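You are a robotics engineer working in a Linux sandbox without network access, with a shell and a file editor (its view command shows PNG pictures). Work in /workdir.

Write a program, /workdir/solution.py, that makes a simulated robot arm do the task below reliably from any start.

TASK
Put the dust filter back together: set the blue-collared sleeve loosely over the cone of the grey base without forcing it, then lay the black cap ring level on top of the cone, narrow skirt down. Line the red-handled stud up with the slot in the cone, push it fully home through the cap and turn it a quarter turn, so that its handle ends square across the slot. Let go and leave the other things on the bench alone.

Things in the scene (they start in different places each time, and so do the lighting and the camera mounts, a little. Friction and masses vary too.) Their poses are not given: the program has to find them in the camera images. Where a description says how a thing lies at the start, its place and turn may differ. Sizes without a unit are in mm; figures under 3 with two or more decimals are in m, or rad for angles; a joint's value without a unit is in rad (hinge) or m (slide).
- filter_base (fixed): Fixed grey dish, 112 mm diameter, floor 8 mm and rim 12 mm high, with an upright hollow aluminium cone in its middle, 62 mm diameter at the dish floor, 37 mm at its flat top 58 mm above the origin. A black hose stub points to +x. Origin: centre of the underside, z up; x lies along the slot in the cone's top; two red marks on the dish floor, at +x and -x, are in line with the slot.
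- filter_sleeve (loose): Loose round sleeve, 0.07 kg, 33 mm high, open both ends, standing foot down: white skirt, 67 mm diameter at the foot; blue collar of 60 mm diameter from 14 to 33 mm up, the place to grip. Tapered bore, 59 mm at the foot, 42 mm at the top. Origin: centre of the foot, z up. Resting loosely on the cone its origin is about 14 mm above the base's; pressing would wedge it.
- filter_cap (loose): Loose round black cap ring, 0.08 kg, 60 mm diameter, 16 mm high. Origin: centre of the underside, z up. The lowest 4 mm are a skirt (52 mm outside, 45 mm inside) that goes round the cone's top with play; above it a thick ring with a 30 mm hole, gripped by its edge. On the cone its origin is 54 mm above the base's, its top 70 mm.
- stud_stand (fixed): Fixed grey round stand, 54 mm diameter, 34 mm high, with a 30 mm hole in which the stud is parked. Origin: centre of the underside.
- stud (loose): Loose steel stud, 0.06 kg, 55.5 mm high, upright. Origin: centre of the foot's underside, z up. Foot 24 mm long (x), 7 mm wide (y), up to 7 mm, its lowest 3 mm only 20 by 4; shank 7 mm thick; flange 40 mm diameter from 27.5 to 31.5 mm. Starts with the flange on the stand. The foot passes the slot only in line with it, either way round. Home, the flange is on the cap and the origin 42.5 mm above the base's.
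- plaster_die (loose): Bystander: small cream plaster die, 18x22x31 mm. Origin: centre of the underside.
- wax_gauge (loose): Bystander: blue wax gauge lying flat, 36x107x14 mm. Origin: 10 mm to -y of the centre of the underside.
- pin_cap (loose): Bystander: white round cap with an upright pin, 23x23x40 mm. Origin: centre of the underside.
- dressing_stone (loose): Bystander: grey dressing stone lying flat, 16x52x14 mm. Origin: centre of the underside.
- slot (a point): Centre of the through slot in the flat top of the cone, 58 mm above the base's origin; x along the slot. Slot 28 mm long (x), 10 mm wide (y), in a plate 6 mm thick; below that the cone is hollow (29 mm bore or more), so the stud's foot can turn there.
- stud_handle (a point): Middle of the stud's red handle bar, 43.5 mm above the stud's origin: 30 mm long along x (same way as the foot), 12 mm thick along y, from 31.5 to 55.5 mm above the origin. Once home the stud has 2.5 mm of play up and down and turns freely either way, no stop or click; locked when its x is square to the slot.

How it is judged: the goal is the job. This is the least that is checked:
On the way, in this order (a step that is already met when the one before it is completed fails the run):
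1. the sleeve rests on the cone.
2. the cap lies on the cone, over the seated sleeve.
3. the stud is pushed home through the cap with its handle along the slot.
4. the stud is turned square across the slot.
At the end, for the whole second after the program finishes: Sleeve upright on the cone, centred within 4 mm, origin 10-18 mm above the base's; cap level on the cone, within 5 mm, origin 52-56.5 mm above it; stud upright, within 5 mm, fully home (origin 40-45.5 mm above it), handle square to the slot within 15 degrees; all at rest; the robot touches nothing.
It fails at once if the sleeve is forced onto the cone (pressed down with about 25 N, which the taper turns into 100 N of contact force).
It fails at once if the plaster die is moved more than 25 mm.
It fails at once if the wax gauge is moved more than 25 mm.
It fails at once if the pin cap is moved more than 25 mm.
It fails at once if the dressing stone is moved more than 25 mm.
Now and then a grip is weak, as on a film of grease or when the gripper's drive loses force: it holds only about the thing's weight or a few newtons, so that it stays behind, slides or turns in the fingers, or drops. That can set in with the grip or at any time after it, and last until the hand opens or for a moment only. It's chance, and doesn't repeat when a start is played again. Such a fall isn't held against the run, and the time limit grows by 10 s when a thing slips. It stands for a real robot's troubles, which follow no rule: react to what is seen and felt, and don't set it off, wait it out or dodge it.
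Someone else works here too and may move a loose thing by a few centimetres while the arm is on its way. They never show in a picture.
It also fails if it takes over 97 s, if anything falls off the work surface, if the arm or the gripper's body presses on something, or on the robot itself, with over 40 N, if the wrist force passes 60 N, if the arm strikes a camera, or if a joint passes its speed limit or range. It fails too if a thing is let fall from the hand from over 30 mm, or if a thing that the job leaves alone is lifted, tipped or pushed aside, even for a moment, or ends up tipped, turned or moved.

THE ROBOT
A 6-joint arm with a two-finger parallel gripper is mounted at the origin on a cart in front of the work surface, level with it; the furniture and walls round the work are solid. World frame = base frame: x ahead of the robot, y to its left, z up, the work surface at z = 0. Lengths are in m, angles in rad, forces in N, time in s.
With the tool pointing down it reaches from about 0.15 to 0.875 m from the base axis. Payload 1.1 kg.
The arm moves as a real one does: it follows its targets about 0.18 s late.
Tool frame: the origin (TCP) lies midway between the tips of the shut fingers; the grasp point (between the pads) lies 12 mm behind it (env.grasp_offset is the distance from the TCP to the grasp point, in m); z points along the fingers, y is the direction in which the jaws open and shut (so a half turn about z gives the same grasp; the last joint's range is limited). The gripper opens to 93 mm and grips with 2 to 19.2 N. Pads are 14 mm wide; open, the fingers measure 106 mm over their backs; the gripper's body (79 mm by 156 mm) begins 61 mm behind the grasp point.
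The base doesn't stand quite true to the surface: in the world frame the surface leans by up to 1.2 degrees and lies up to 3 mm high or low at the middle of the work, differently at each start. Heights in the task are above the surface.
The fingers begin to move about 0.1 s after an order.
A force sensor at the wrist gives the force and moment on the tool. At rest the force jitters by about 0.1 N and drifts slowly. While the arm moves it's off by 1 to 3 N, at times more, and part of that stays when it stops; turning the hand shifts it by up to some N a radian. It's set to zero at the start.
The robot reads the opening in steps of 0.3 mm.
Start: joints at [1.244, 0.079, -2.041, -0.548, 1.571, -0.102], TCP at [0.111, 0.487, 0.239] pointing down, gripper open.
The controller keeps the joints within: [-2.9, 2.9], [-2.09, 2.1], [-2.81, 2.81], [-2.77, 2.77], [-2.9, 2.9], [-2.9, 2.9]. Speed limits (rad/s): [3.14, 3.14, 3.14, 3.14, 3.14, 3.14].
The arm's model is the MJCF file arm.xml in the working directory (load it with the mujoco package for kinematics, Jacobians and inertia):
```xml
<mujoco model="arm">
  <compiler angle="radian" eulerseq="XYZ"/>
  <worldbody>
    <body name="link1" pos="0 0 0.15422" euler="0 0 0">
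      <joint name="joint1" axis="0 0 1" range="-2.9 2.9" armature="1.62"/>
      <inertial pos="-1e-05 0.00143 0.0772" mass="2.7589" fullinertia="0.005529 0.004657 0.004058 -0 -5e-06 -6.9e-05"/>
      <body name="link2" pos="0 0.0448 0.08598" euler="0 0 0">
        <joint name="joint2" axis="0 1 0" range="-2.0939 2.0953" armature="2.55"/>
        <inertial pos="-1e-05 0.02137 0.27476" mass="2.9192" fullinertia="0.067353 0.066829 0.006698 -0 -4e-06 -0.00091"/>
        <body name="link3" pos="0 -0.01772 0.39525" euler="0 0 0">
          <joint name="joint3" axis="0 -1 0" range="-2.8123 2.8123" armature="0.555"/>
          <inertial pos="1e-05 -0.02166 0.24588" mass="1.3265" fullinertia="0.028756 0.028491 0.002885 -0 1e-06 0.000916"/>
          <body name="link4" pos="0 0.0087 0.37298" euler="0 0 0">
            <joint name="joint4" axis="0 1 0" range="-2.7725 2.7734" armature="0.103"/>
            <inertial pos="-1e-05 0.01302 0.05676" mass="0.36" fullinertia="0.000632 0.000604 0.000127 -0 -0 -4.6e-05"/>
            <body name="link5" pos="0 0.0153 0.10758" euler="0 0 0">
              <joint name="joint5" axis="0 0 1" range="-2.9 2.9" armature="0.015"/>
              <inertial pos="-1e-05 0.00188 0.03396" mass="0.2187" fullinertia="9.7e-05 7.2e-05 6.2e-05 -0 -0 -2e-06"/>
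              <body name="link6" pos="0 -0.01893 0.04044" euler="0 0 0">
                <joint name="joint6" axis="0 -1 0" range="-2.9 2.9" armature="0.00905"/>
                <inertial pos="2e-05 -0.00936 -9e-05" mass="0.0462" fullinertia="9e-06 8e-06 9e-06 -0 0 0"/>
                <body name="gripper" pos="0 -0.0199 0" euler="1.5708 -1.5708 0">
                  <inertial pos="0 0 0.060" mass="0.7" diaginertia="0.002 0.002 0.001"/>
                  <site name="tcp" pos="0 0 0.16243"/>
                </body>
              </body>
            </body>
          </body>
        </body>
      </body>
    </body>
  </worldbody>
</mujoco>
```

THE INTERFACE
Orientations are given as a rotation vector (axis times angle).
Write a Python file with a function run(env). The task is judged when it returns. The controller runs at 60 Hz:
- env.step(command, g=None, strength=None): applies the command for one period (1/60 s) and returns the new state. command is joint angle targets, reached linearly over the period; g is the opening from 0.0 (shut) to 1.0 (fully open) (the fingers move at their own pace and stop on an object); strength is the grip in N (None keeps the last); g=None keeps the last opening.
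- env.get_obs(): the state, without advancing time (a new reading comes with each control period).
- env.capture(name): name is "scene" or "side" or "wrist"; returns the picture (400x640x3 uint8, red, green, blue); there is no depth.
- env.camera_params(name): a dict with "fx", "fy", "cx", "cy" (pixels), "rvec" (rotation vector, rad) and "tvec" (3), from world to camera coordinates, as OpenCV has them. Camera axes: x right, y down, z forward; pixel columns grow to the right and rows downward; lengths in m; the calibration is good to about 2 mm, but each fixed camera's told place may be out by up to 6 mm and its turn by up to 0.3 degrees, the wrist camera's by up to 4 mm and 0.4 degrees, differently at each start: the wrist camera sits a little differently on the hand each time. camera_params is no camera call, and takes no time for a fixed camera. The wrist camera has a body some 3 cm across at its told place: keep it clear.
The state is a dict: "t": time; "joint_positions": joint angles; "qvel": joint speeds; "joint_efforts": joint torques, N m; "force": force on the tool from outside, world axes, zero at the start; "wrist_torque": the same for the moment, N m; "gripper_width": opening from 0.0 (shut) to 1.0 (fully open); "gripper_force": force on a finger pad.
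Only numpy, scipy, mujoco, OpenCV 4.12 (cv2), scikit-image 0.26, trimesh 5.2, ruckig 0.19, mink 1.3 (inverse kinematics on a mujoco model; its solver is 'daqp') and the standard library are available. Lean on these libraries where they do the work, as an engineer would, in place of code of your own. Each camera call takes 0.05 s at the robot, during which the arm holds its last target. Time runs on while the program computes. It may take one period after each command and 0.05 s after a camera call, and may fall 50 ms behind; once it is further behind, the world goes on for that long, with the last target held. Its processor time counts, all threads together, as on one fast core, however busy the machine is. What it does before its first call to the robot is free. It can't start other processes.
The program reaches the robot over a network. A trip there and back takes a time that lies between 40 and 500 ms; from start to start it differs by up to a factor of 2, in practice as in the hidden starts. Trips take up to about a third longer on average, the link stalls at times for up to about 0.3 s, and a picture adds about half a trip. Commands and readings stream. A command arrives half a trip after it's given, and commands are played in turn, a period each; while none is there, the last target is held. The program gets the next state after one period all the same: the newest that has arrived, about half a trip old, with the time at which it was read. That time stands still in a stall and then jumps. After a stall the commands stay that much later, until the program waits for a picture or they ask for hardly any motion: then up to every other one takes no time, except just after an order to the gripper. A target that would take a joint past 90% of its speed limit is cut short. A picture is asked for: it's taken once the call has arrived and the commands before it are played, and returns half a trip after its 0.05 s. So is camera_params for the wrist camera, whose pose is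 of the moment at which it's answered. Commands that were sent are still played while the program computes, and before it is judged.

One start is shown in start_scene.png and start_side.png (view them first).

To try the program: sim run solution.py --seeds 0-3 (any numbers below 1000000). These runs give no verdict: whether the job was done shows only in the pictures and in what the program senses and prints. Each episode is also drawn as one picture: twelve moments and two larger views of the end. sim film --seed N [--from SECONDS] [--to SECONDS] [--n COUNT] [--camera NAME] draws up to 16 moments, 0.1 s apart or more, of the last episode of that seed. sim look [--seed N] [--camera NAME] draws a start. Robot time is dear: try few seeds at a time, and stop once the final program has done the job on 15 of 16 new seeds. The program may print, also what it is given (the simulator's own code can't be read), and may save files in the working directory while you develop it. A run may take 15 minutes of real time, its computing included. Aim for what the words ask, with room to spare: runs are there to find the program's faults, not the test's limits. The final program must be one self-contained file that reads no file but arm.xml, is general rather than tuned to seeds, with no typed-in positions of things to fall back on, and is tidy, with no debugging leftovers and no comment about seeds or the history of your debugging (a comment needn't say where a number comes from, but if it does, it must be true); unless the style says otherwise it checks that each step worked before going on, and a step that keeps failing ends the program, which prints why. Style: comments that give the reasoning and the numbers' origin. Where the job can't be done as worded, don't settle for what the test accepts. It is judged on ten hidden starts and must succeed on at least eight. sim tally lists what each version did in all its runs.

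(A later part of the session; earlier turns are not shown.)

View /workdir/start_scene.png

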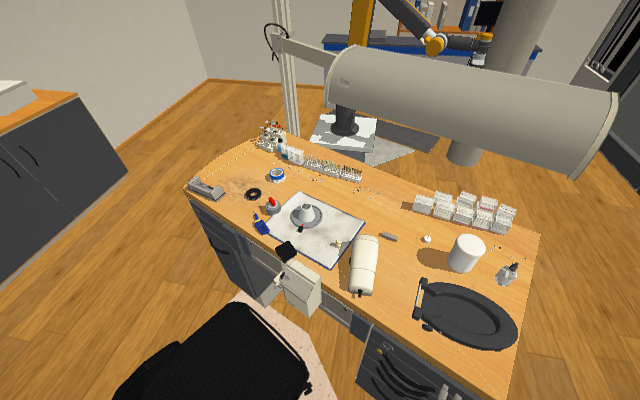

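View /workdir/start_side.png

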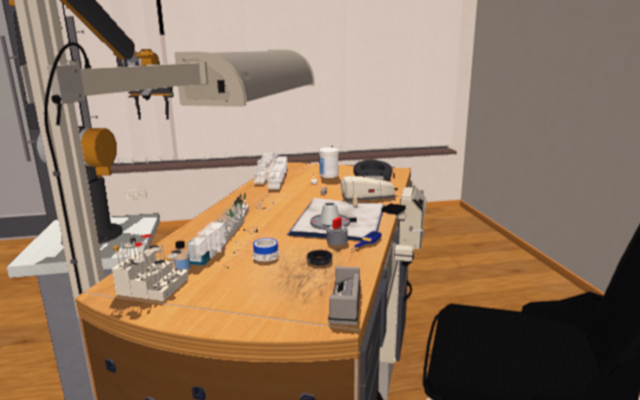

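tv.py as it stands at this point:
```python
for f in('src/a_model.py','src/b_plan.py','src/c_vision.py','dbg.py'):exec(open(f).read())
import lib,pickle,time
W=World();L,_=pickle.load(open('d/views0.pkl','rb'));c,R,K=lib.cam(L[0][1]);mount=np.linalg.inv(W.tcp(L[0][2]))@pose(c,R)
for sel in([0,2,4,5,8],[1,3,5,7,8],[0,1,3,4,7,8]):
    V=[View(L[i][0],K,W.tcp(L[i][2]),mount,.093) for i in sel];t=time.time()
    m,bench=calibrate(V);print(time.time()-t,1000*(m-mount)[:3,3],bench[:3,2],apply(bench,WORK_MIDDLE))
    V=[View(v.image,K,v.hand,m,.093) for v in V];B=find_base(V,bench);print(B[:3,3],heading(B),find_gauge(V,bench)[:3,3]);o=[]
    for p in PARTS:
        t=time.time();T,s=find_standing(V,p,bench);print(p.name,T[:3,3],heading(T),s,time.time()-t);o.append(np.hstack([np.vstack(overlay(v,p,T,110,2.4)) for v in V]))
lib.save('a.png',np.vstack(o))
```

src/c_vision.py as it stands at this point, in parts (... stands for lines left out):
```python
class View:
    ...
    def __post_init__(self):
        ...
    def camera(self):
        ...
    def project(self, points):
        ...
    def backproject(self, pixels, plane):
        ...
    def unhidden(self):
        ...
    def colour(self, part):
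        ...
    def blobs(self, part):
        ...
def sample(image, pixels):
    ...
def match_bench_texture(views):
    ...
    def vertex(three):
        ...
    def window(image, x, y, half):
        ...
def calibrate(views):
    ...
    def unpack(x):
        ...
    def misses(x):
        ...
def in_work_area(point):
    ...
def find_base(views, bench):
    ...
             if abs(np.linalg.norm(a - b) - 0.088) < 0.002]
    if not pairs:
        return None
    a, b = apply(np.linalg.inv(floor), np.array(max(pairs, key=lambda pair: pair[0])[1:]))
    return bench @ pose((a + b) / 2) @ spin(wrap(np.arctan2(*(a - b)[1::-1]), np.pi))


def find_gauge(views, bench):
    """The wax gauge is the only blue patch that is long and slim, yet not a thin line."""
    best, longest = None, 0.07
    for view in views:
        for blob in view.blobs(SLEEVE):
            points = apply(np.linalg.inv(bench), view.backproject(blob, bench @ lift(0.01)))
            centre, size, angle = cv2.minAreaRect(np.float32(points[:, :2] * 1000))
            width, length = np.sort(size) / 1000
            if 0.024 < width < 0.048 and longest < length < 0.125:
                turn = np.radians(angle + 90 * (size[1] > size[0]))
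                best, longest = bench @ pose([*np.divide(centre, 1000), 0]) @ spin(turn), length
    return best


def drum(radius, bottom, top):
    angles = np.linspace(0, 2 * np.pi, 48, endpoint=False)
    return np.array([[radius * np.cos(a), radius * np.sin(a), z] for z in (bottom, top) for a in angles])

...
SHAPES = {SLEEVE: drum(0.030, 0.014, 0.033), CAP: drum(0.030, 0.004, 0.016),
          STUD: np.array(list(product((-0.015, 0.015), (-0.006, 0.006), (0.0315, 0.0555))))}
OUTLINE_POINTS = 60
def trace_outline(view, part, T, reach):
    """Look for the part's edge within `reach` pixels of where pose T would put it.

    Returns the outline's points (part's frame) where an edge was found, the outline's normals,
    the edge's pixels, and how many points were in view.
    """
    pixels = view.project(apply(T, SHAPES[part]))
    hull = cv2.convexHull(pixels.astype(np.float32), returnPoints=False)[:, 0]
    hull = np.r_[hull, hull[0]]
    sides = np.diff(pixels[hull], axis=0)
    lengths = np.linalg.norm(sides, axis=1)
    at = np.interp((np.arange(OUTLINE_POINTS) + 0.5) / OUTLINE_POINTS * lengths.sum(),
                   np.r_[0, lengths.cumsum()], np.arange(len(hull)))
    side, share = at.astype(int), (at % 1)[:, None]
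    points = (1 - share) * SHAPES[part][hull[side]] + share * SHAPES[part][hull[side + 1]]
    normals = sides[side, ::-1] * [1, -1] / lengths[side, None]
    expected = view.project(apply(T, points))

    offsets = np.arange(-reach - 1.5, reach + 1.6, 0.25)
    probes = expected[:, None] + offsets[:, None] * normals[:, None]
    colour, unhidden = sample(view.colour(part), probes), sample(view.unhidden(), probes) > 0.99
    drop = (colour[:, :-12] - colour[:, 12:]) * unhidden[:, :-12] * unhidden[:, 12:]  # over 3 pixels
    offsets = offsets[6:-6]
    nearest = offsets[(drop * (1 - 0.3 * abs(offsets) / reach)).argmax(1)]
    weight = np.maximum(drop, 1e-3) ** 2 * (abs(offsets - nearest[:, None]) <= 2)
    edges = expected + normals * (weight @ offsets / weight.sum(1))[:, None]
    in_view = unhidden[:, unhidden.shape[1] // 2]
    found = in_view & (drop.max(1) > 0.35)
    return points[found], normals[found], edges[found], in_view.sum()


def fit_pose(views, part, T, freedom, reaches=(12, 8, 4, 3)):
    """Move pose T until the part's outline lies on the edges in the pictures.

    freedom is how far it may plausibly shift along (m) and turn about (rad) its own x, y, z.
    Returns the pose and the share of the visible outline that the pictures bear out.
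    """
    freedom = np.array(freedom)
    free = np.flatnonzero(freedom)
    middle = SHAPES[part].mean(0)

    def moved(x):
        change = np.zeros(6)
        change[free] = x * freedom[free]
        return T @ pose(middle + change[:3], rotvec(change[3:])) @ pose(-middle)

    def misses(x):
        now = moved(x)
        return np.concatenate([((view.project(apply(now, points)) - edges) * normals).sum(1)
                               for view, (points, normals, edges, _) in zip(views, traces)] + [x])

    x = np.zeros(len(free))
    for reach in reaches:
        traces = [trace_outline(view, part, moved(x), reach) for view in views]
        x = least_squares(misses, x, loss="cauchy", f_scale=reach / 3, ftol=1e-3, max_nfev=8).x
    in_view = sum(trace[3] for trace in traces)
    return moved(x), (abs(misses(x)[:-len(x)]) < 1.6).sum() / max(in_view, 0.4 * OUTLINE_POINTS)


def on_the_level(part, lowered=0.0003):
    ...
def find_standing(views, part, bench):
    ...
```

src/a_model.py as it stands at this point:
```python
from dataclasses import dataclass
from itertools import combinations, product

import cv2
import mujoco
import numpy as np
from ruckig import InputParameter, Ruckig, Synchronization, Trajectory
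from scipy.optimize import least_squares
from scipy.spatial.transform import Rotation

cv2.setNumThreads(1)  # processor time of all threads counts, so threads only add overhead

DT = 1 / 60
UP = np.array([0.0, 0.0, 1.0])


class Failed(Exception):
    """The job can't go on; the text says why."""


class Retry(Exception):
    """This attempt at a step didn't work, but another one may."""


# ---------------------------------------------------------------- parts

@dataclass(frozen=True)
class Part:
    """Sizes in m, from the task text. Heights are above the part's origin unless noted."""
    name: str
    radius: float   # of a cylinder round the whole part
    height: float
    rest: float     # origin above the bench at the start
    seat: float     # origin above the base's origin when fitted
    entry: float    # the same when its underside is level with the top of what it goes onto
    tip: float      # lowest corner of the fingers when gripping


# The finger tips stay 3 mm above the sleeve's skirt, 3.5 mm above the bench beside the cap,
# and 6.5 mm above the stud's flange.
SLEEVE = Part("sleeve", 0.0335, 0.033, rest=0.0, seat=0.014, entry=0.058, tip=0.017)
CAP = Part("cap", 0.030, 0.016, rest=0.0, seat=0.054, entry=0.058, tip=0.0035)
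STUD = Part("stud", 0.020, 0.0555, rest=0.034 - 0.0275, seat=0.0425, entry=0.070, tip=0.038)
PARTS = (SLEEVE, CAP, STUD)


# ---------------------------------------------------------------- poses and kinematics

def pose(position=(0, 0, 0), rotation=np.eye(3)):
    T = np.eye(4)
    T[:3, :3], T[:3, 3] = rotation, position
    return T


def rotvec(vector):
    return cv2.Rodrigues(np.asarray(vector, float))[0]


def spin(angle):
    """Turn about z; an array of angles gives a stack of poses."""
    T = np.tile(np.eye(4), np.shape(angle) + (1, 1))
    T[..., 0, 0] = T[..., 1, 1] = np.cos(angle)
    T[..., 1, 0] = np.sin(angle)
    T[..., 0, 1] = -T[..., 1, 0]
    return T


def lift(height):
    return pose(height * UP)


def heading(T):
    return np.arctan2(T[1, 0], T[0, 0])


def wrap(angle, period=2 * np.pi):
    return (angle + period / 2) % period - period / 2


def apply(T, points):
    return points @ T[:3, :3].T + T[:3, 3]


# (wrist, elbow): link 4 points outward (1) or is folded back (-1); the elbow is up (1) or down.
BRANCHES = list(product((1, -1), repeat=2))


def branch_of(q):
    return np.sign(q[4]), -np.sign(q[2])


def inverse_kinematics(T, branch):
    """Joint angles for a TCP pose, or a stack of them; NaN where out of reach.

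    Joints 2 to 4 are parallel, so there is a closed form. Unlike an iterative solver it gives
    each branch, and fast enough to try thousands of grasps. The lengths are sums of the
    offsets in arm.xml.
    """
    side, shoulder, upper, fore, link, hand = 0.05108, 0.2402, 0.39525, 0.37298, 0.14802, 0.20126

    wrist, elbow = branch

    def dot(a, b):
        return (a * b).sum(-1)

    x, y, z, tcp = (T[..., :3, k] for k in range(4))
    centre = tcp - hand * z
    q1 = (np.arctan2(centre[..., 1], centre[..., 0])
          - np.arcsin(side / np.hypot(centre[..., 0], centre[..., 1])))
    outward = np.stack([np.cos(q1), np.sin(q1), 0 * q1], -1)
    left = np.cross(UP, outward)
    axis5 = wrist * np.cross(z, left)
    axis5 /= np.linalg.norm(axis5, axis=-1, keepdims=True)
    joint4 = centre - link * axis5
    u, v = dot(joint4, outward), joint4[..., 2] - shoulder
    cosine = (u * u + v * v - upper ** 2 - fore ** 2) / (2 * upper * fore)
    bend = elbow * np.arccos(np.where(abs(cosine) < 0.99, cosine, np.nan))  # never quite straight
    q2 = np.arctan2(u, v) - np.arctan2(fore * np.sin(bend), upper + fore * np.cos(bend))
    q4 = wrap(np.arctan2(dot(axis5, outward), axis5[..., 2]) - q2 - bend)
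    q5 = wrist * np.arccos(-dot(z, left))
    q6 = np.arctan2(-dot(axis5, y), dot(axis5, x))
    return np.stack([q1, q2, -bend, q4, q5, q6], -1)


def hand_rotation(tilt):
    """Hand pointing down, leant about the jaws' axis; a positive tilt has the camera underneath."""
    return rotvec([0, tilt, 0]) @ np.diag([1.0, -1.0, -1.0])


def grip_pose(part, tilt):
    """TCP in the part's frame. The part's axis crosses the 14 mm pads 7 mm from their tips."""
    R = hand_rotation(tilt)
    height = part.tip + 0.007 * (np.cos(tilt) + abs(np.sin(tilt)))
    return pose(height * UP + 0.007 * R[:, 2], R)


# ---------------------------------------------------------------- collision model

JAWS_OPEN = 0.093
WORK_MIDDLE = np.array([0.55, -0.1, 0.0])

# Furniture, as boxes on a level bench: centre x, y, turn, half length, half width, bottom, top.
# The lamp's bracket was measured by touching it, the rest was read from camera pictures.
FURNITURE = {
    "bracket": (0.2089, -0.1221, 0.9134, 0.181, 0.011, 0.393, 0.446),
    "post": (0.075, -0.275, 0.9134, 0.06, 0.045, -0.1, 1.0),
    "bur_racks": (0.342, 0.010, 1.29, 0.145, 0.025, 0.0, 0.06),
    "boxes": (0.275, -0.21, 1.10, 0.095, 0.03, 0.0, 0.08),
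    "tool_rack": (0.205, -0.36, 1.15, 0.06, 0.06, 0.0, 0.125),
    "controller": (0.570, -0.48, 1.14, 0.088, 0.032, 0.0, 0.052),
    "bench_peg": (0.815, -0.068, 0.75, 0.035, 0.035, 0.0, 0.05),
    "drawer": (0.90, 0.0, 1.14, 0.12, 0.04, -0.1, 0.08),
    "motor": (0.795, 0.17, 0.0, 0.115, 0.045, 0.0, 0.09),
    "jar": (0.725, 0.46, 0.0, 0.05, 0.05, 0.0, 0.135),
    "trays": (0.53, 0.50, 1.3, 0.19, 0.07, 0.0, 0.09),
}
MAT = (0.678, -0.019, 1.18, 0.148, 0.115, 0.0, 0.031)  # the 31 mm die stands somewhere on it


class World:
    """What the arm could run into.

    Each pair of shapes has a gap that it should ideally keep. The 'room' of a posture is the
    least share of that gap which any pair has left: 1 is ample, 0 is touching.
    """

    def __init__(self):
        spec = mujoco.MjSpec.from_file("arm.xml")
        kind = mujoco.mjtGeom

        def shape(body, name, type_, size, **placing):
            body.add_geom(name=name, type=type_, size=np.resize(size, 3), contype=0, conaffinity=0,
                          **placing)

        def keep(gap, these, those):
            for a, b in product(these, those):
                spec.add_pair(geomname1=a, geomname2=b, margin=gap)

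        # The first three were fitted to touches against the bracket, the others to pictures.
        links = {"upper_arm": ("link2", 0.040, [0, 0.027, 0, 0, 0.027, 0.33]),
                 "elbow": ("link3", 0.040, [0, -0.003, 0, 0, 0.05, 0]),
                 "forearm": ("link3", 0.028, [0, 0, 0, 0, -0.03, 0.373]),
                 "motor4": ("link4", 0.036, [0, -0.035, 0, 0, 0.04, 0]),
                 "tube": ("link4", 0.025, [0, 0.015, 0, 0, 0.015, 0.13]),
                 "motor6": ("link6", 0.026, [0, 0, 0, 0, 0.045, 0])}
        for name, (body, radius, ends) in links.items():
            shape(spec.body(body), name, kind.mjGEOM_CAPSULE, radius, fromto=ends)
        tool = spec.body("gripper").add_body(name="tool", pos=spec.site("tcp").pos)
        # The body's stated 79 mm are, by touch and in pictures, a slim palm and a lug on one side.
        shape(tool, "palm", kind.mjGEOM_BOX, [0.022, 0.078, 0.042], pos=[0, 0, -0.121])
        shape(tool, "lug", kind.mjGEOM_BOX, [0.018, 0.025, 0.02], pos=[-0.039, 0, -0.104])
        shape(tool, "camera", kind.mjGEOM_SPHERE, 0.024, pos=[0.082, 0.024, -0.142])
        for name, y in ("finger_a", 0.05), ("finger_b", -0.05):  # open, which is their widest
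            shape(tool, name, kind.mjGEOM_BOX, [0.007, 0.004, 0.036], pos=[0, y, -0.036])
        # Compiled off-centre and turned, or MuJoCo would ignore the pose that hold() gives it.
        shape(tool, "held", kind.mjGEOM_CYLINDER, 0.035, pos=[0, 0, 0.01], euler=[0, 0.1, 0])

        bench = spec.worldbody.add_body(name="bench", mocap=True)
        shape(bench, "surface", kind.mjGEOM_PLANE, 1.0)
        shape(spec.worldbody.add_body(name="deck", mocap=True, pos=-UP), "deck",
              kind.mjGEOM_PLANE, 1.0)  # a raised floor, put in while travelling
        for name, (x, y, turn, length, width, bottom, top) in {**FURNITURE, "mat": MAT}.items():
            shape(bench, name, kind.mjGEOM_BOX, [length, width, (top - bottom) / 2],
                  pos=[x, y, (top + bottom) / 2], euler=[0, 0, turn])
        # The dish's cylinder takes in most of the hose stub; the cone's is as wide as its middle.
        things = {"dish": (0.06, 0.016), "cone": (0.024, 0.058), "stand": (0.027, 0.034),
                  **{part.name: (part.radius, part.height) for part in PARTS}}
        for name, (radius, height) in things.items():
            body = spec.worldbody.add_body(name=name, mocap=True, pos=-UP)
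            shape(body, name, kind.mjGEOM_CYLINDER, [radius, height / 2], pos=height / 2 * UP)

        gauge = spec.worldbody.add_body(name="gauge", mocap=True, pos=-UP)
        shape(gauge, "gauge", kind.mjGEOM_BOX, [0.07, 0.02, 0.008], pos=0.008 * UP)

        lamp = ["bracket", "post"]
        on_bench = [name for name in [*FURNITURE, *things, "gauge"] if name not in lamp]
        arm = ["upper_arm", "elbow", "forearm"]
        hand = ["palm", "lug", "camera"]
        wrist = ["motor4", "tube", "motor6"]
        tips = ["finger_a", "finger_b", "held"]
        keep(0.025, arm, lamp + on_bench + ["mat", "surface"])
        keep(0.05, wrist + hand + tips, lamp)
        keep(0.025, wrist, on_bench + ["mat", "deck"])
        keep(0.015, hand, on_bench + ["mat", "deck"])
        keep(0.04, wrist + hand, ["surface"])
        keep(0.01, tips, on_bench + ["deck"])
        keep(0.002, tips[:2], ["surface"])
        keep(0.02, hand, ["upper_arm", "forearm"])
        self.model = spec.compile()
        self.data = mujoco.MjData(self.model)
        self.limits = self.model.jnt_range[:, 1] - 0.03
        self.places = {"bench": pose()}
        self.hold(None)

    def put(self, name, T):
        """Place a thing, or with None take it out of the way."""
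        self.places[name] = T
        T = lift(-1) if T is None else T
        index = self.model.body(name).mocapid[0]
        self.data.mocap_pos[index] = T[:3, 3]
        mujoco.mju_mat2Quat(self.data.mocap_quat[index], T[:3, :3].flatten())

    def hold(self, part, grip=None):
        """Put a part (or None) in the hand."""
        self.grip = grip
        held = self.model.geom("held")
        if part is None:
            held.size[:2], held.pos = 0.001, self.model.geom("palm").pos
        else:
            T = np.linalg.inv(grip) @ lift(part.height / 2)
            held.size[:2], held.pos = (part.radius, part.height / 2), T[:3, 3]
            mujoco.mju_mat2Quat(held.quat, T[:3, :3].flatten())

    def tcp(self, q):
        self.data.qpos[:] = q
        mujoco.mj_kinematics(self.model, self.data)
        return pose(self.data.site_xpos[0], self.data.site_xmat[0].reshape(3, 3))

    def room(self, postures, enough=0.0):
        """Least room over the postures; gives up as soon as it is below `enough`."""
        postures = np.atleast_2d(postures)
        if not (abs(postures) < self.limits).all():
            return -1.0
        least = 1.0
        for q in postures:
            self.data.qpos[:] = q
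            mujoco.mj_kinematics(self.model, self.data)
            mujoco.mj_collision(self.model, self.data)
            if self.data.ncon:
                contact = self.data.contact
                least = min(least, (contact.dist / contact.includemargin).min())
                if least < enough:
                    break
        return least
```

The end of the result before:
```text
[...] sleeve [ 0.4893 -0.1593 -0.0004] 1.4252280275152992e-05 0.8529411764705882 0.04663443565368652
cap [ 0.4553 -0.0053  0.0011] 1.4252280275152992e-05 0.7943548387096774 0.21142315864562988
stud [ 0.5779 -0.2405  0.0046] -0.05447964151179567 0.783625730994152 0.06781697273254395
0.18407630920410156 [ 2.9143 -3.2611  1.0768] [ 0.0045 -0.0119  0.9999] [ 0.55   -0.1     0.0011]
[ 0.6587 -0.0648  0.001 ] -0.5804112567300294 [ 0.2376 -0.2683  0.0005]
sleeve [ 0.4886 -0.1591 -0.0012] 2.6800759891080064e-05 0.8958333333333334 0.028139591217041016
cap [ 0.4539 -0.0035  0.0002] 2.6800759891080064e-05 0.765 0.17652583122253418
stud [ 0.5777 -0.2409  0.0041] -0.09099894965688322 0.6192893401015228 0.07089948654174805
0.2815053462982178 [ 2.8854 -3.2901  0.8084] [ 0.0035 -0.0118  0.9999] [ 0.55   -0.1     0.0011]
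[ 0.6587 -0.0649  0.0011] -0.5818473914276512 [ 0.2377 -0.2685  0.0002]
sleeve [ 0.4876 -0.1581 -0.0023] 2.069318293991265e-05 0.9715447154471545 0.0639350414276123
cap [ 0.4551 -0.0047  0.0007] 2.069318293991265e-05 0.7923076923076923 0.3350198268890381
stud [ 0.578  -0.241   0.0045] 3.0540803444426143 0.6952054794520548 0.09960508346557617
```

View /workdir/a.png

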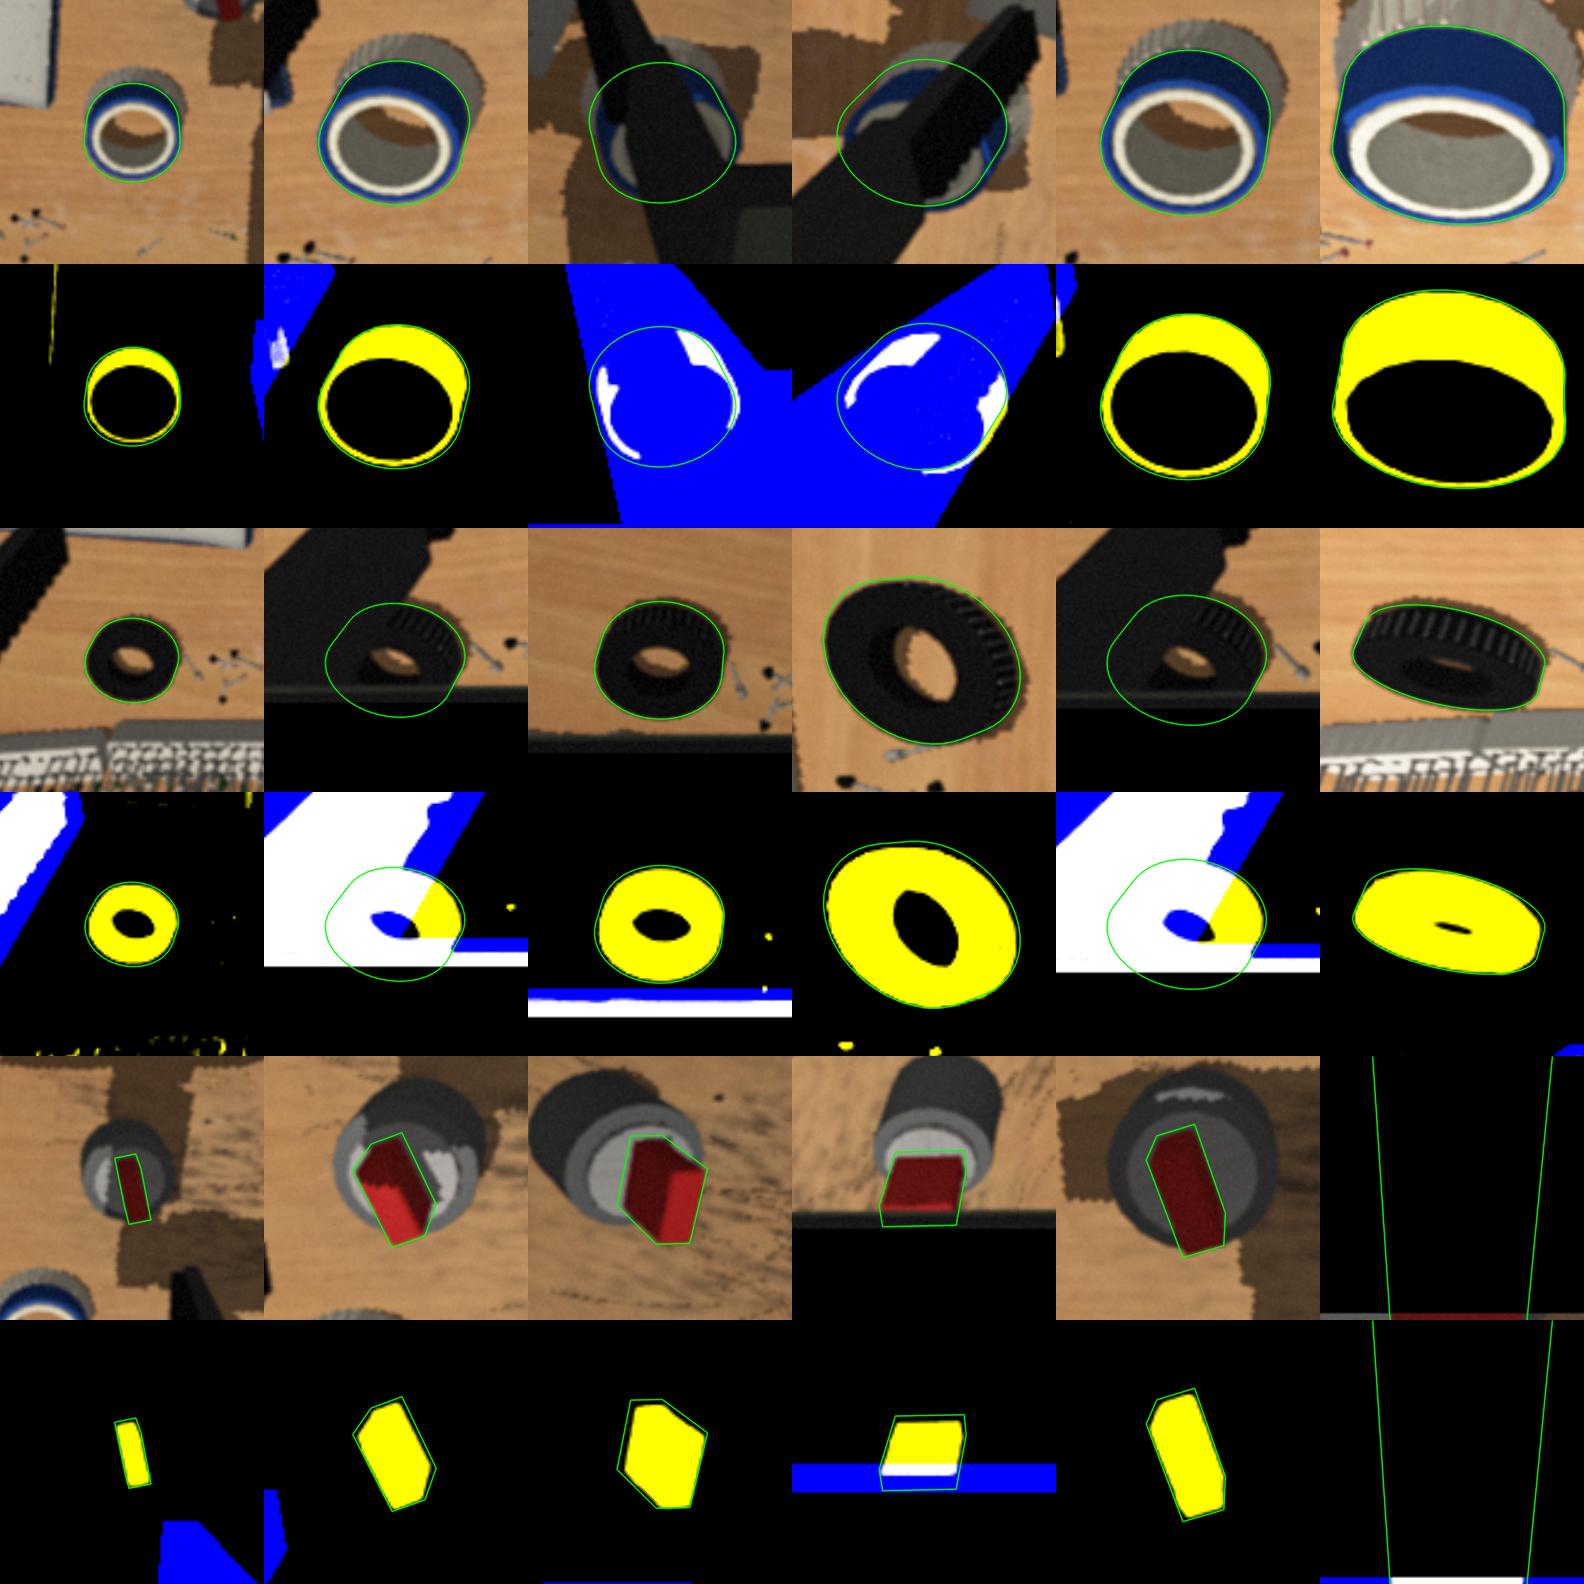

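```bash
cd /workdir; python - <<'E'
s=open('src/c_vision.py').read()
s=s.replace('''    weight = np.maximum(drop, 1e-3) ** 2 * (abs(offsets - nearest[:, None]) <= 2)
    edges = expected + normals * (weight @ offsets / weight.sum(1))[:, None]
''','''    weight = np.maximum(drop, 1e-3) ** 2 * (abs(offsets - nearest[:, None]) <= 2)
    edges = expected + normals * (weight @ offsets / weight.sum(1))[:, None]

    # The colour mask ends about a pixel early; the true edge is where the picture changes fastest.
    offsets = np.arange(-1.5, 3.1, 0.5)
    profile = sample(view.image, edges[:, None] + offsets[:, None] * normals[:, None]).astype(float)
    weight = (np.diff(profile, axis=1) ** 2).sum(2) + 1e-3
    edges += normals * (weight @ (offsets[1:] - 0.25) / weight.sum(1))[:, None]
''').replace('< 1.6).sum()','< 1.3).sum()')
a=s.index('def find_gauge');b=s.index('def drum')
s=s[:a]+'''def find_gauge(views, bench):
    """The wax gauge's body, or None: a solid blue oblong, where the sleeve's collar is a ring."""
    for view in views:
        for blob in view.blobs(SLEEVE):
            points = apply(np.linalg.inv(bench), view.backproject(blob, bench @ lift(0.01)))
            centre, size, angle = cv2.minAreaRect(np.float32(points[:, :2]))
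            solid = len(blob) > 0.8 * cv2.contourArea(cv2.convexHull(np.float32(blob)))
            if solid and in_work_area(centre) and 0.026 < min(size) < 0.046 and 0.05 < max(size) < 0.085:
                return bench @ pose([*centre, 0]) @ spin(np.radians(angle + 90 * (size[1] > size[0])))
    return None


'''+s[b:]
open('src/c_vision.py','w').write(s)
s=open('src/a_model.py').read()
s=s.replace('''        gauge = spec''','''        # The gauge's box is long enough for its nose to point either way.
        gauge = spec''').replace('[0.07, 0.02, 0.008]','[0.08, 0.02, 0.008]')
open('src/a_model.py','w').write(s)
E
python tv.py
cat > src/d_task.py <<'E'


# ---------------------------------------------------------------- the robot

GRIP = 19.0  # N, nearly the most there is; none of the parts minds being squeezed


class Robot:
    """Streams joint targets and keeps the newest readings."""

    def __init__(self, env, world):
        self.env, self.world = env, world
        self.obs = env.get_obs()
        self.q = np.array(self.obs["joint_positions"])
        self.opening = 1.0
        self.gripped = None  # the opening at which the fingers stopped on a part
        told = env.camera_params("wrist")
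        self.K = np.array([[told["fx"], 0, told["cx"]], [0, told["fy"], told["cy"]], [0, 0, 1]])
        self.mount = np.linalg.inv(pose(told["tvec"], rotvec(told["rvec"])) @ self.hand)

    @property
    def hand(self):
        return self.world.tcp(self.obs["joint_positions"])

    @property
    def jaws(self):
        return self.obs["gripper_width"] * JAWS_OPEN

    @property
    def lost_hold(self):
        return self.gripped is not None and self.jaws < self.gripped - 0.006

    def step(self, q):
        self.q = q
        self.obs = self.env.step(q, self.opening, GRIP)

    def settle(self):
        """Wait until the readings show the arm at rest on its target, for 1.2 s at most."""
        for _ in range(72):
            self.step(self.q)
            if (np.linalg.norm((self.obs["joint_positions"] - self.q) * LEVER) < 0.0004
                    and np.linalg.norm(self.obs["qvel"] * LEVER) < 0.004):
                return

    def look(self):
        self.settle()
        image = self.env.capture("wrist")
        self.obs = self.env.get_obs()
        return View(image, self.K, self.hand, self.mount, self.jaws)

    def set_jaws(self, opening):
        """Wait until the fingers have moved and stopped again, by the robot's own clock."""
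        self.opening, self.gripped = opening, None
        first = last = self.jaws
        since = self.obs["t"]
        for _ in range(120):
            self.step(self.q)
            if abs(self.jaws - last) > 0.0005:
                last, since = self.jaws, self.obs["t"]
            moved = abs(last - first) > 0.003 or abs(last - opening * JAWS_OPEN) < 0.003
            if moved and self.obs["t"] - since > 0.08:
                return

    def follow(self, path):
        """Run along a joint-space polyline. Its legs overlap by 0.15 s, which barely cuts corners."""
        order = InputParameter(6)
        order.synchronization = Synchronization.Phase  # keeps each leg straight, as it was checked
        order.max_velocity = JOINT_SPEED
        order.max_acceleration = (3.0 if self.gripped is None else 2.0) * JOINT_SPEED
        order.max_jerk = 20 * JOINT_SPEED
        moves = np.zeros((0, 6))
        for a, b in zip(path, path[1:]):
            order.current_position, order.target_position = a, b
            leg = Trajectory(6)
            Ruckig(6).calculate(order, leg)
            times = np.linspace(0, leg.duration, int(leg.duration / DT) + 2)
            more = np.diff([leg.at_time(t)[0] for t in times], axis=0)
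            shared = min(9, len(moves), len(more) // 2)
            more[:shared] += moves[len(moves) - shared:]
            moves = np.r_[moves[:len(moves) - shared], more]
        for q in path[0] + moves.cumsum(0):
            self.step(q)

    def travel(self, goal):
        self.follow(Route(self.world, self.q, goal).plan())

    def line_to(self, goal, shares):
        """Postures along the straight way from the present target to a TCP pose."""
        start = self.world.tcp(self.q)
        turn = Rotation.from_matrix(goal[:3, :3] @ start[:3, :3].T).as_rotvec()
        poses = np.array([pose(start[:3, 3] + s * (goal - start)[:3, 3], rotvec(s * turn) @ start[:3, :3])
                          for s in shares])
        return inverse_kinematics(poses, branch_of(self.q))

    def can_slide(self, goal):
        return self.world.room(self.line_to(goal, np.linspace(0, 1, 5))) > LEAST_ROOM / 2

    def slide(self, goal, speed, limit=None):
        """Move the TCP in a straight line at up to `speed`. See play() for the rest."""
        far = np.linalg.norm((goal - self.world.tcp(self.q))[:3, 3])
        end = self.line_to(goal, [1])[0]
        shares = eased(np.nanmax([far / speed, 2 * travel_time(self.q, end)]))
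        return self.play(self.line_to(goal, shares), limit)

    def play(self, postures, limit=None):
        """Stream postures. Returns False if the wrist force changed by over `limit` N first."""
        if not (abs(postures) < self.world.limits + 0.015).all():
            raise Retry("a straight move would leave the arm's range")
        rest = self.obs["force"]
        for q in postures:
            read_at = self.obs["t"]
            self.step(q)
            if limit is None:
                continue
            while self.obs["t"] == read_at:  # the link has stalled: don't push on blind
                self.step(q)
            if np.linalg.norm(self.obs["force"] - rest) > limit:
                # The targets run 0.3 s ahead of the readings, so go back to where it was felt.
                for back in np.linspace(q, self.obs["joint_positions"], 4)[1:]:
                    self.step(back)
                return False
        return True


def eased(duration, ramp=0.2):
    """Progress from 0 to 1 per period: constant speed for `duration`, with smoothed ends."""
    speed = np.convolve(np.ones(int(duration / DT) + 1), np.hanning(int(ramp / DT)))
    return speed.cumsum() / speed.sum()


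# ---------------------------------------------------------------- the job

# Up, and over the lamp's shade (top 0.47 m) with the finger tips above 0.5 m.
OVER_THE_LAMP = np.array([[1.15, 0.08, -1.2, 0.29, 1.57, -0.1], [-0.35, 0.35, -0.92, 0.3, 1.57, -0.1]])
# Hand poses (x, y, z, turn, tilt) that cover the bench and keep 25 mm from the bracket.
# They differ in turn and tilt, because that is what tells the camera's mount from the bench's pose.
SURVEY = [(0.64, -0.22, 0.22, -0.3, 0.0), (0.55, -0.29, 0.14, -1.9, 0.0), (0.55, -0.18, 0.13, -0.5, 0.4),
          (0.64, -0.05, 0.14, -0.5, 0.35), (0.60, 0.0, 0.14, 2.1, -0.6)]
SEEN = 0.6  # share of its outline that must be borne out for a part to count as seen


class Job:
    def __init__(self, env):
        self.world = World()
        self.robot = Robot(env, self.world)
        self.bench = self.base = None
        self.where = {}

    def note(self, part, T):
        self.where[part] = T
        self.world.put(part.name, T)

    def survey_view(self, x, y, z, turn, tilt):
        T = pose([x, y, z]) @ spin(turn) @ pose(rotation=hand_rotation(tilt))
        self.robot.travel(inverse_kinematics(T, (1, 1)))
        return self.robot.look()

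    def survey(self):
        """Calibrate, and find everything."""
        robot, world = self.robot, self.world
        robot.follow([robot.q, *OVER_THE_LAMP])
        views = [self.survey_view(*place) for place in SURVEY]
        robot.mount, self.bench = calibrate(views)
        views = [replace(view, mount=robot.mount) for view in views]
        world.put("bench", self.bench)
        world.put("gauge", find_gauge(views, self.bench))
        self.base = find_base(views, self.bench)
        if self.base is None:
            raise Failed("the base's red marks were not found")
        world.put("dish", self.base)
        world.put("cone", self.base)
        for part in PARTS:
            T, support = find_standing(views, part, self.bench)
            log("found", part.name, T, support)
            if T is None:
                raise Failed(f"the {part.name} was not found")
            self.note(part, T)
        world.put("stand", self.where[STUD] @ lift(-STUD.rest))

    def sight(self, part, view):
        """The part's pose in a fresh view; someone may have moved it."""
        T, support = fit_pose([view], part, self.where[part], on_the_level(part))
        if support < SEEN:
            T, support = find_standing([view], part, self.bench)
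        log("sight", part.name, T, support, view, self.where[part])
        if support < SEEN:
            raise Retry(f"the {part.name} is not where it was")
        return T

    def grasp(self, part, stance):
        """From above the part, go down and grip it."""
        robot, world = self.robot, self.world
        grip = grip_pose(part, stance.tilt)
        hand = self.where[part] @ spin(stance.turn) @ grip
        if not robot.slide(hand, 0.06, limit=6):
            raise Retry(f"the fingers met something on the way down to the {part.name}")
        robot.settle()
        robot.set_jaws(0)
        width = 0.060 if part is not STUD else 0.030 if by_the_ends(stance.turn) else 0.012
        log("jaws", robot.jaws, robot.obs["gripper_force"])
        if abs(robot.jaws - width) > 0.003:
            raise Retry(f"the fingers did not close on the {part.name}")
        robot.gripped = robot.jaws
        return spin(stance.turn) @ grip

    def pick(self, part):
        """Pick the part up. Returns the grip (TCP in its frame) and the stance for fitting it."""
        robot, world = self.robot, self.world
        for _ in range(4):
            planned = self.where[part]
            world.put(part.name, None)
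            pick, place = choose_grasp(world, part, planned, self.base, robot.q)
            log("grasp", pick, place)
            world.put(part.name, planned)
            robot.travel(pick.q)
            self.note(part, self.sight(part, robot.look()))
            change = np.linalg.inv(planned) @ self.where[part]
            if np.linalg.norm(change[:3, 3]) < 0.003 and abs(heading(change)) < 0.08:
                break
        else:
            raise Retry(f"the {part.name} keeps moving")
        self.grasp(part, pick)
        grip = grip_pose(part, pick.tilt)
        world.put(part.name, None)
        world.hold(part, grip)
        robot.slide(lift(CLEAR) @ world.tcp(robot.q), 0.08)
        return grip, place

    def in_hand(self, part, grip):
        """Look at the part in the fingers. Returns the grip as it really is."""
        view = self.robot.look()
        if self.robot.lost_hold:
            raise Retry(f"the {part.name} slipped out of the fingers")
        expected = view.hand @ np.linalg.inv(grip)
        T, support = fit_pose([view], part, expected, [0.003, 0.003, 0.003, 0.05, 0.05, 0])
        log("in hand", part.name, T, support, view, expected)
        return grip

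    def fit(self, part):
        robot, world = self.robot, self.world
        grip, place = self.pick(part)
        grip = spin(place.turn) @ grip
        robot.travel(place.q)
        grip = self.in_hand(part, grip)
        seat = self.base @ lift(part.seat)
        robot.slide(seat @ lift(part.entry - part.seat + 0.004) @ grip, 0.06)
        if part is SLEEVE:
            ok = robot.slide(seat @ lift(0.010) @ grip, 0.04, 4) and robot.slide(seat @ lift(0.002) @ grip, 0.012, 3)
        elif part is CAP:
            ok = robot.slide(seat @ lift(0.0005) @ grip, 0.012, 3)
        else:
            ok = robot.slide(seat @ lift(-0.001) @ grip, 0.015, 4)
        robot.settle()
        log("lowered", ok, np.linalg.inv(seat) @ robot.hand @ np.linalg.inv(grip), robot.obs["force"])
        world.hold(None)
        if part is STUD:
            T = seat @ lift(0.0008)
            robot.slide(T @ grip, 0.02)
            sweep = max((free_sweep(world, T, grip, branch_of(robot.q), a) for a in (QUARTER, -QUARTER)), key=abs)
            ok = robot.play(inverse_kinematics(T @ spin(sweep * eased(abs(sweep) / 0.8, 0.5)) @ grip, branch_of(robot.q)), 15)
            robot.settle()
            log("turned", ok, sweep)
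            seat = seat @ spin(sweep)
        robot.set_jaws(1)
        robot.slide(lift(0.025 if part is not SLEEVE else 0.04) @ world.tcp(robot.q), 0.1)
        view = robot.look()
        T, support = fit_pose([view], part, seat, on_the_level(part, 0.005))
        log("placed", part.name, T, support, view, seat)
        self.note(part, seat)


def run(env):
    job = Job(env)
    try:
        job.survey()
        log("bench", job.bench[:3, 2], apply(job.bench, WORK_MIDDLE), job.base, job.robot.mount)
        for part in PARTS:
            job.fit(part)
    except (Failed, Retry) as why:
        print("Stopped:", why)
E
sed -i 's/^from dataclasses import dataclass/from dataclasses import dataclass, replace/' src/a_model.py
cat > dbg_run.py <<'E'
import pickle,os
np.set_printoptions(precision=3,suppress=True,linewidth=170)
_D={'views':[],'log':[],'over':[],'t':0}
def _f(a):
    if isinstance(a,np.ndarray) and a.shape==(4,4): return '<%s r%s>'%((a[:3,3]*1000).round(1),np.degrees(Rotation.from_matrix(a[:3,:3]).as_rotvec()).round(1))
    if isinstance(a,Stance): return '{turn %d tilt %d %s c%.1f}'%(round(np.degrees(a.turn)),round(np.degrees(a.tilt)),a.q.round(2),a.cost)
    if isinstance(a,float): return '%.4g'%a
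    return str(a)
def log(*a):
    if len(a)>4 and isinstance(a[4],View):
        if a[2] is not None: _D['over'].append((a[0],a[1],a[2],len(_D['views'])-1))
        a=a[:2]+((np.linalg.inv(a[5])@a[2] if a[2] is not None else None),a[3])
    print('%.1f'%_D['t'],*map(_f,a))
_look=Robot.look;_step=Robot.step;_run=run
def look(s):
    v=_look(s);_D['views'].append((v.image,v.K,v.hand,v.mount,v.jaws));_D['mount']=s.mount;_D['places']=dict(s.world.places);return v
def step(s,q):
    _step(s,q);_D['t']=s.obs['t'];_D['log'].append((q,s.obs,s.gripped))
    weak=s.gripped is not None and s.obs['gripper_force']<12
    if weak and not _D.get('weak'): print('%.1f'%_D['t'],'WEAK',s.obs['gripper_force'],s.jaws)
    _D['weak']=weak
Robot.look=look;Robot.step=step
def run(env):
    try:_run(env)
    finally:
        k='d/r%d.pkl'%int(abs(_D['log'][3][1]['joint_efforts'][0])*1e7);print(k);pickle.dump(_D,open(k,'wb'))
E
cat > mk.sh <<'E'
cat src/a_model.py src/b_plan.py src/c_vision.py src/d_task.py dbg_run.py > dev.py
E
cat > show.py <<'E'
import sys,pickle
for f in('src/a_model.py','src/b_plan.py','src/c_vision.py','dbg.py'):exec(open(f).read())
rows=[]
for k in sys.argv[1:]:
    D=pickle.load(open(f'd/r{k}.pkl','rb'));o=[]
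    for n,p,T,i in D['over']:
        p={x.name:x for x in PARTS}[p];sz=130 if p is STUD else 200;a=np.vstack(overlay(View(*D['views'][i]),p,T,sz,200.01/sz));cv2.putText(a,'%s %d'%(n,i),(2,12),0,.45,(255,255,0));o.append(a)
    while len(o)%9:o.append(np.zeros((400,200,3),'u1'))
    rows+=[np.hstack(o[i:i+9]) for i in range(0,len(o),9)]
cv2.imwrite('a.png',np.vstack(rows)[...,::-1])
E
sh mk.sh; sim run dev.py --seeds 1
```

```text
0.19527959823608398 [ 2.506  -3.0523  0.8433] [ 0.0021 -0.0138  0.9999] [ 0.55   -0.1     0.0018]
[ 0.6586 -0.0651  0.002 ] -0.5805515259949516 [ 0.3018 -0.2324  0.0005]
sleeve [ 0.4899 -0.1596 -0.0001] 1.4252280275152992e-05 0.9163179916317992 0.0496373176574707
cap [ 0.4562 -0.0061  0.0023] 1.4252280275152992e-05 0.8795180722891566 0.21546387672424316
stud [ 0.5779 -0.2404  0.0047] 3.088264931558397 0.8011695906432749 0.060976505279541016
0.1835484504699707 [ 2.9143 -3.2611  1.0768] [ 0.0045 -0.0119  0.9999] [ 0.55   -0.1     0.0011]
[ 0.6587 -0.0648  0.001 ] -0.5804112567300294 [ 0.3017 -0.2325  0.0006]
sleeve [ 0.4893 -0.1595 -0.0007] 2.6800759891080064e-05 0.9291666666666667 0.02863025665283203
cap [ 0.4554 -0.0051  0.0017] 2.6800759891080064e-05 0.965 0.19516253471374512
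stud [ 0.5776 -0.2409  0.0042] 3.0552625552501778 0.6767676767676768 0.06676959991455078
0.25193047523498535 [ 2.8854 -3.2901  0.8084] [ 0.0035 -0.0118  0.9999] [ 0.55   -0.1     0.0011]
[ 0.6587 -0.0649  0.0011] -0.5818473914276512 [ 0.3018 -0.2326  0.0004]
sleeve [ 0.4888 -0.1589 -0.0013] 2.069318293991265e-05 0.975609756097561 0.05923318862915039
cap [ 0.4561 -0.0058  0.0018] 2.069318293991265e-05 0.926923076923077 0.32016777992248535
stud [ 0.578  -0.2409  0.0045] 3.058784129462189 0.684931506849315 0.09518980979919434
seed 1: ran (31.63 s, 1.01 s of it while the program computed)
  peaks (forces smoothed over 0.04 s; joint_speed as a share of its limit): {'wrist_N': 1.8, 'joint_speed': 0.73}
  printed:
    12.1 found sleeve <[ 458.8 -226.1    1.8] r[0.  0.9 0. ]> 0.81
    12.1 found cap <[484.  -43.    1.8] r[0.  0.9 0. ]> 0.9902
    12.1 found stud <[ 639.3 -110.6    6.5] r[ -0.1   0.9 -19.8]> 0.7421
    12.1 bench [ 0.016 -0.001  1.   ] [ 0.55  -0.1    0.001] <[536.5 147.3   1.8] r[ 0.3  0.9 30.8]> <[  83.5   25.1 -142.3] r[-14.3 -14.   89.1]>
    12.1 grasp {turn 120 tilt -32 [-0.64  0.58 -1.8  -0.26  1.78 -2.79] c0.1} {turn 330 tilt -32 [ 0.21  0.67 -2.24 -1.89  1.47  0.17] c0.0}
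    14.6 sight sleeve <[ 0.5 -0.8 -1. ] r[ 0. -0.  0.]> 1
    16.4 jaws 0.06012 19
    21.0 in hand sleeve <[-0.4 -0.3  0.1] r[-1.3  0.6  0. ]> 1
    23.8 lowered True <[-0.  -0.1  2.1] r[ 0.  0. -0.]> [-0.752  0.138 -0.902]
    25.6 placed sleeve <[-0.6  0.7 -3.8] r[ 0.  0. -0.]> 1
    25.6 grasp {turn 190 tilt 28 [-0.27  0.72 -1.6   1.98 -1.77 -0.4 ] c1.2} {turn 160 tilt 28 [ 0.17  0.78 -1.32  2.14 -1.58 -0.01] c0.0}
    30.0 sight cap <[ 2.9 -1.1 -2.7] r[ 0. -0.  0.]> 0.9667
    Stopped: the arm has no room to grip the cap and fit it
    d/r1823598.pkl
seed 1 drawn, picture: /workdir/pics/film_12_1.png
1 run
```

```bash
cd /workdir; python show.py 1823598; python - <<'E'
import sys,pickle
for f in('src/a_model.py','src/b_plan.py','src/c_vision.py','dbg.py'):exec(open(f).read())
D=pickle.load(open('d/r1823598.pkl','rb'));o=[v[0] for v in D['views']]
cv2.imwrite('b.png',np.vstack([np.hstack(o[i:i+3]) for i in(0,3,6)])[...,::-1])
E
```

View /workdir/a.png

View /workdir/b.png

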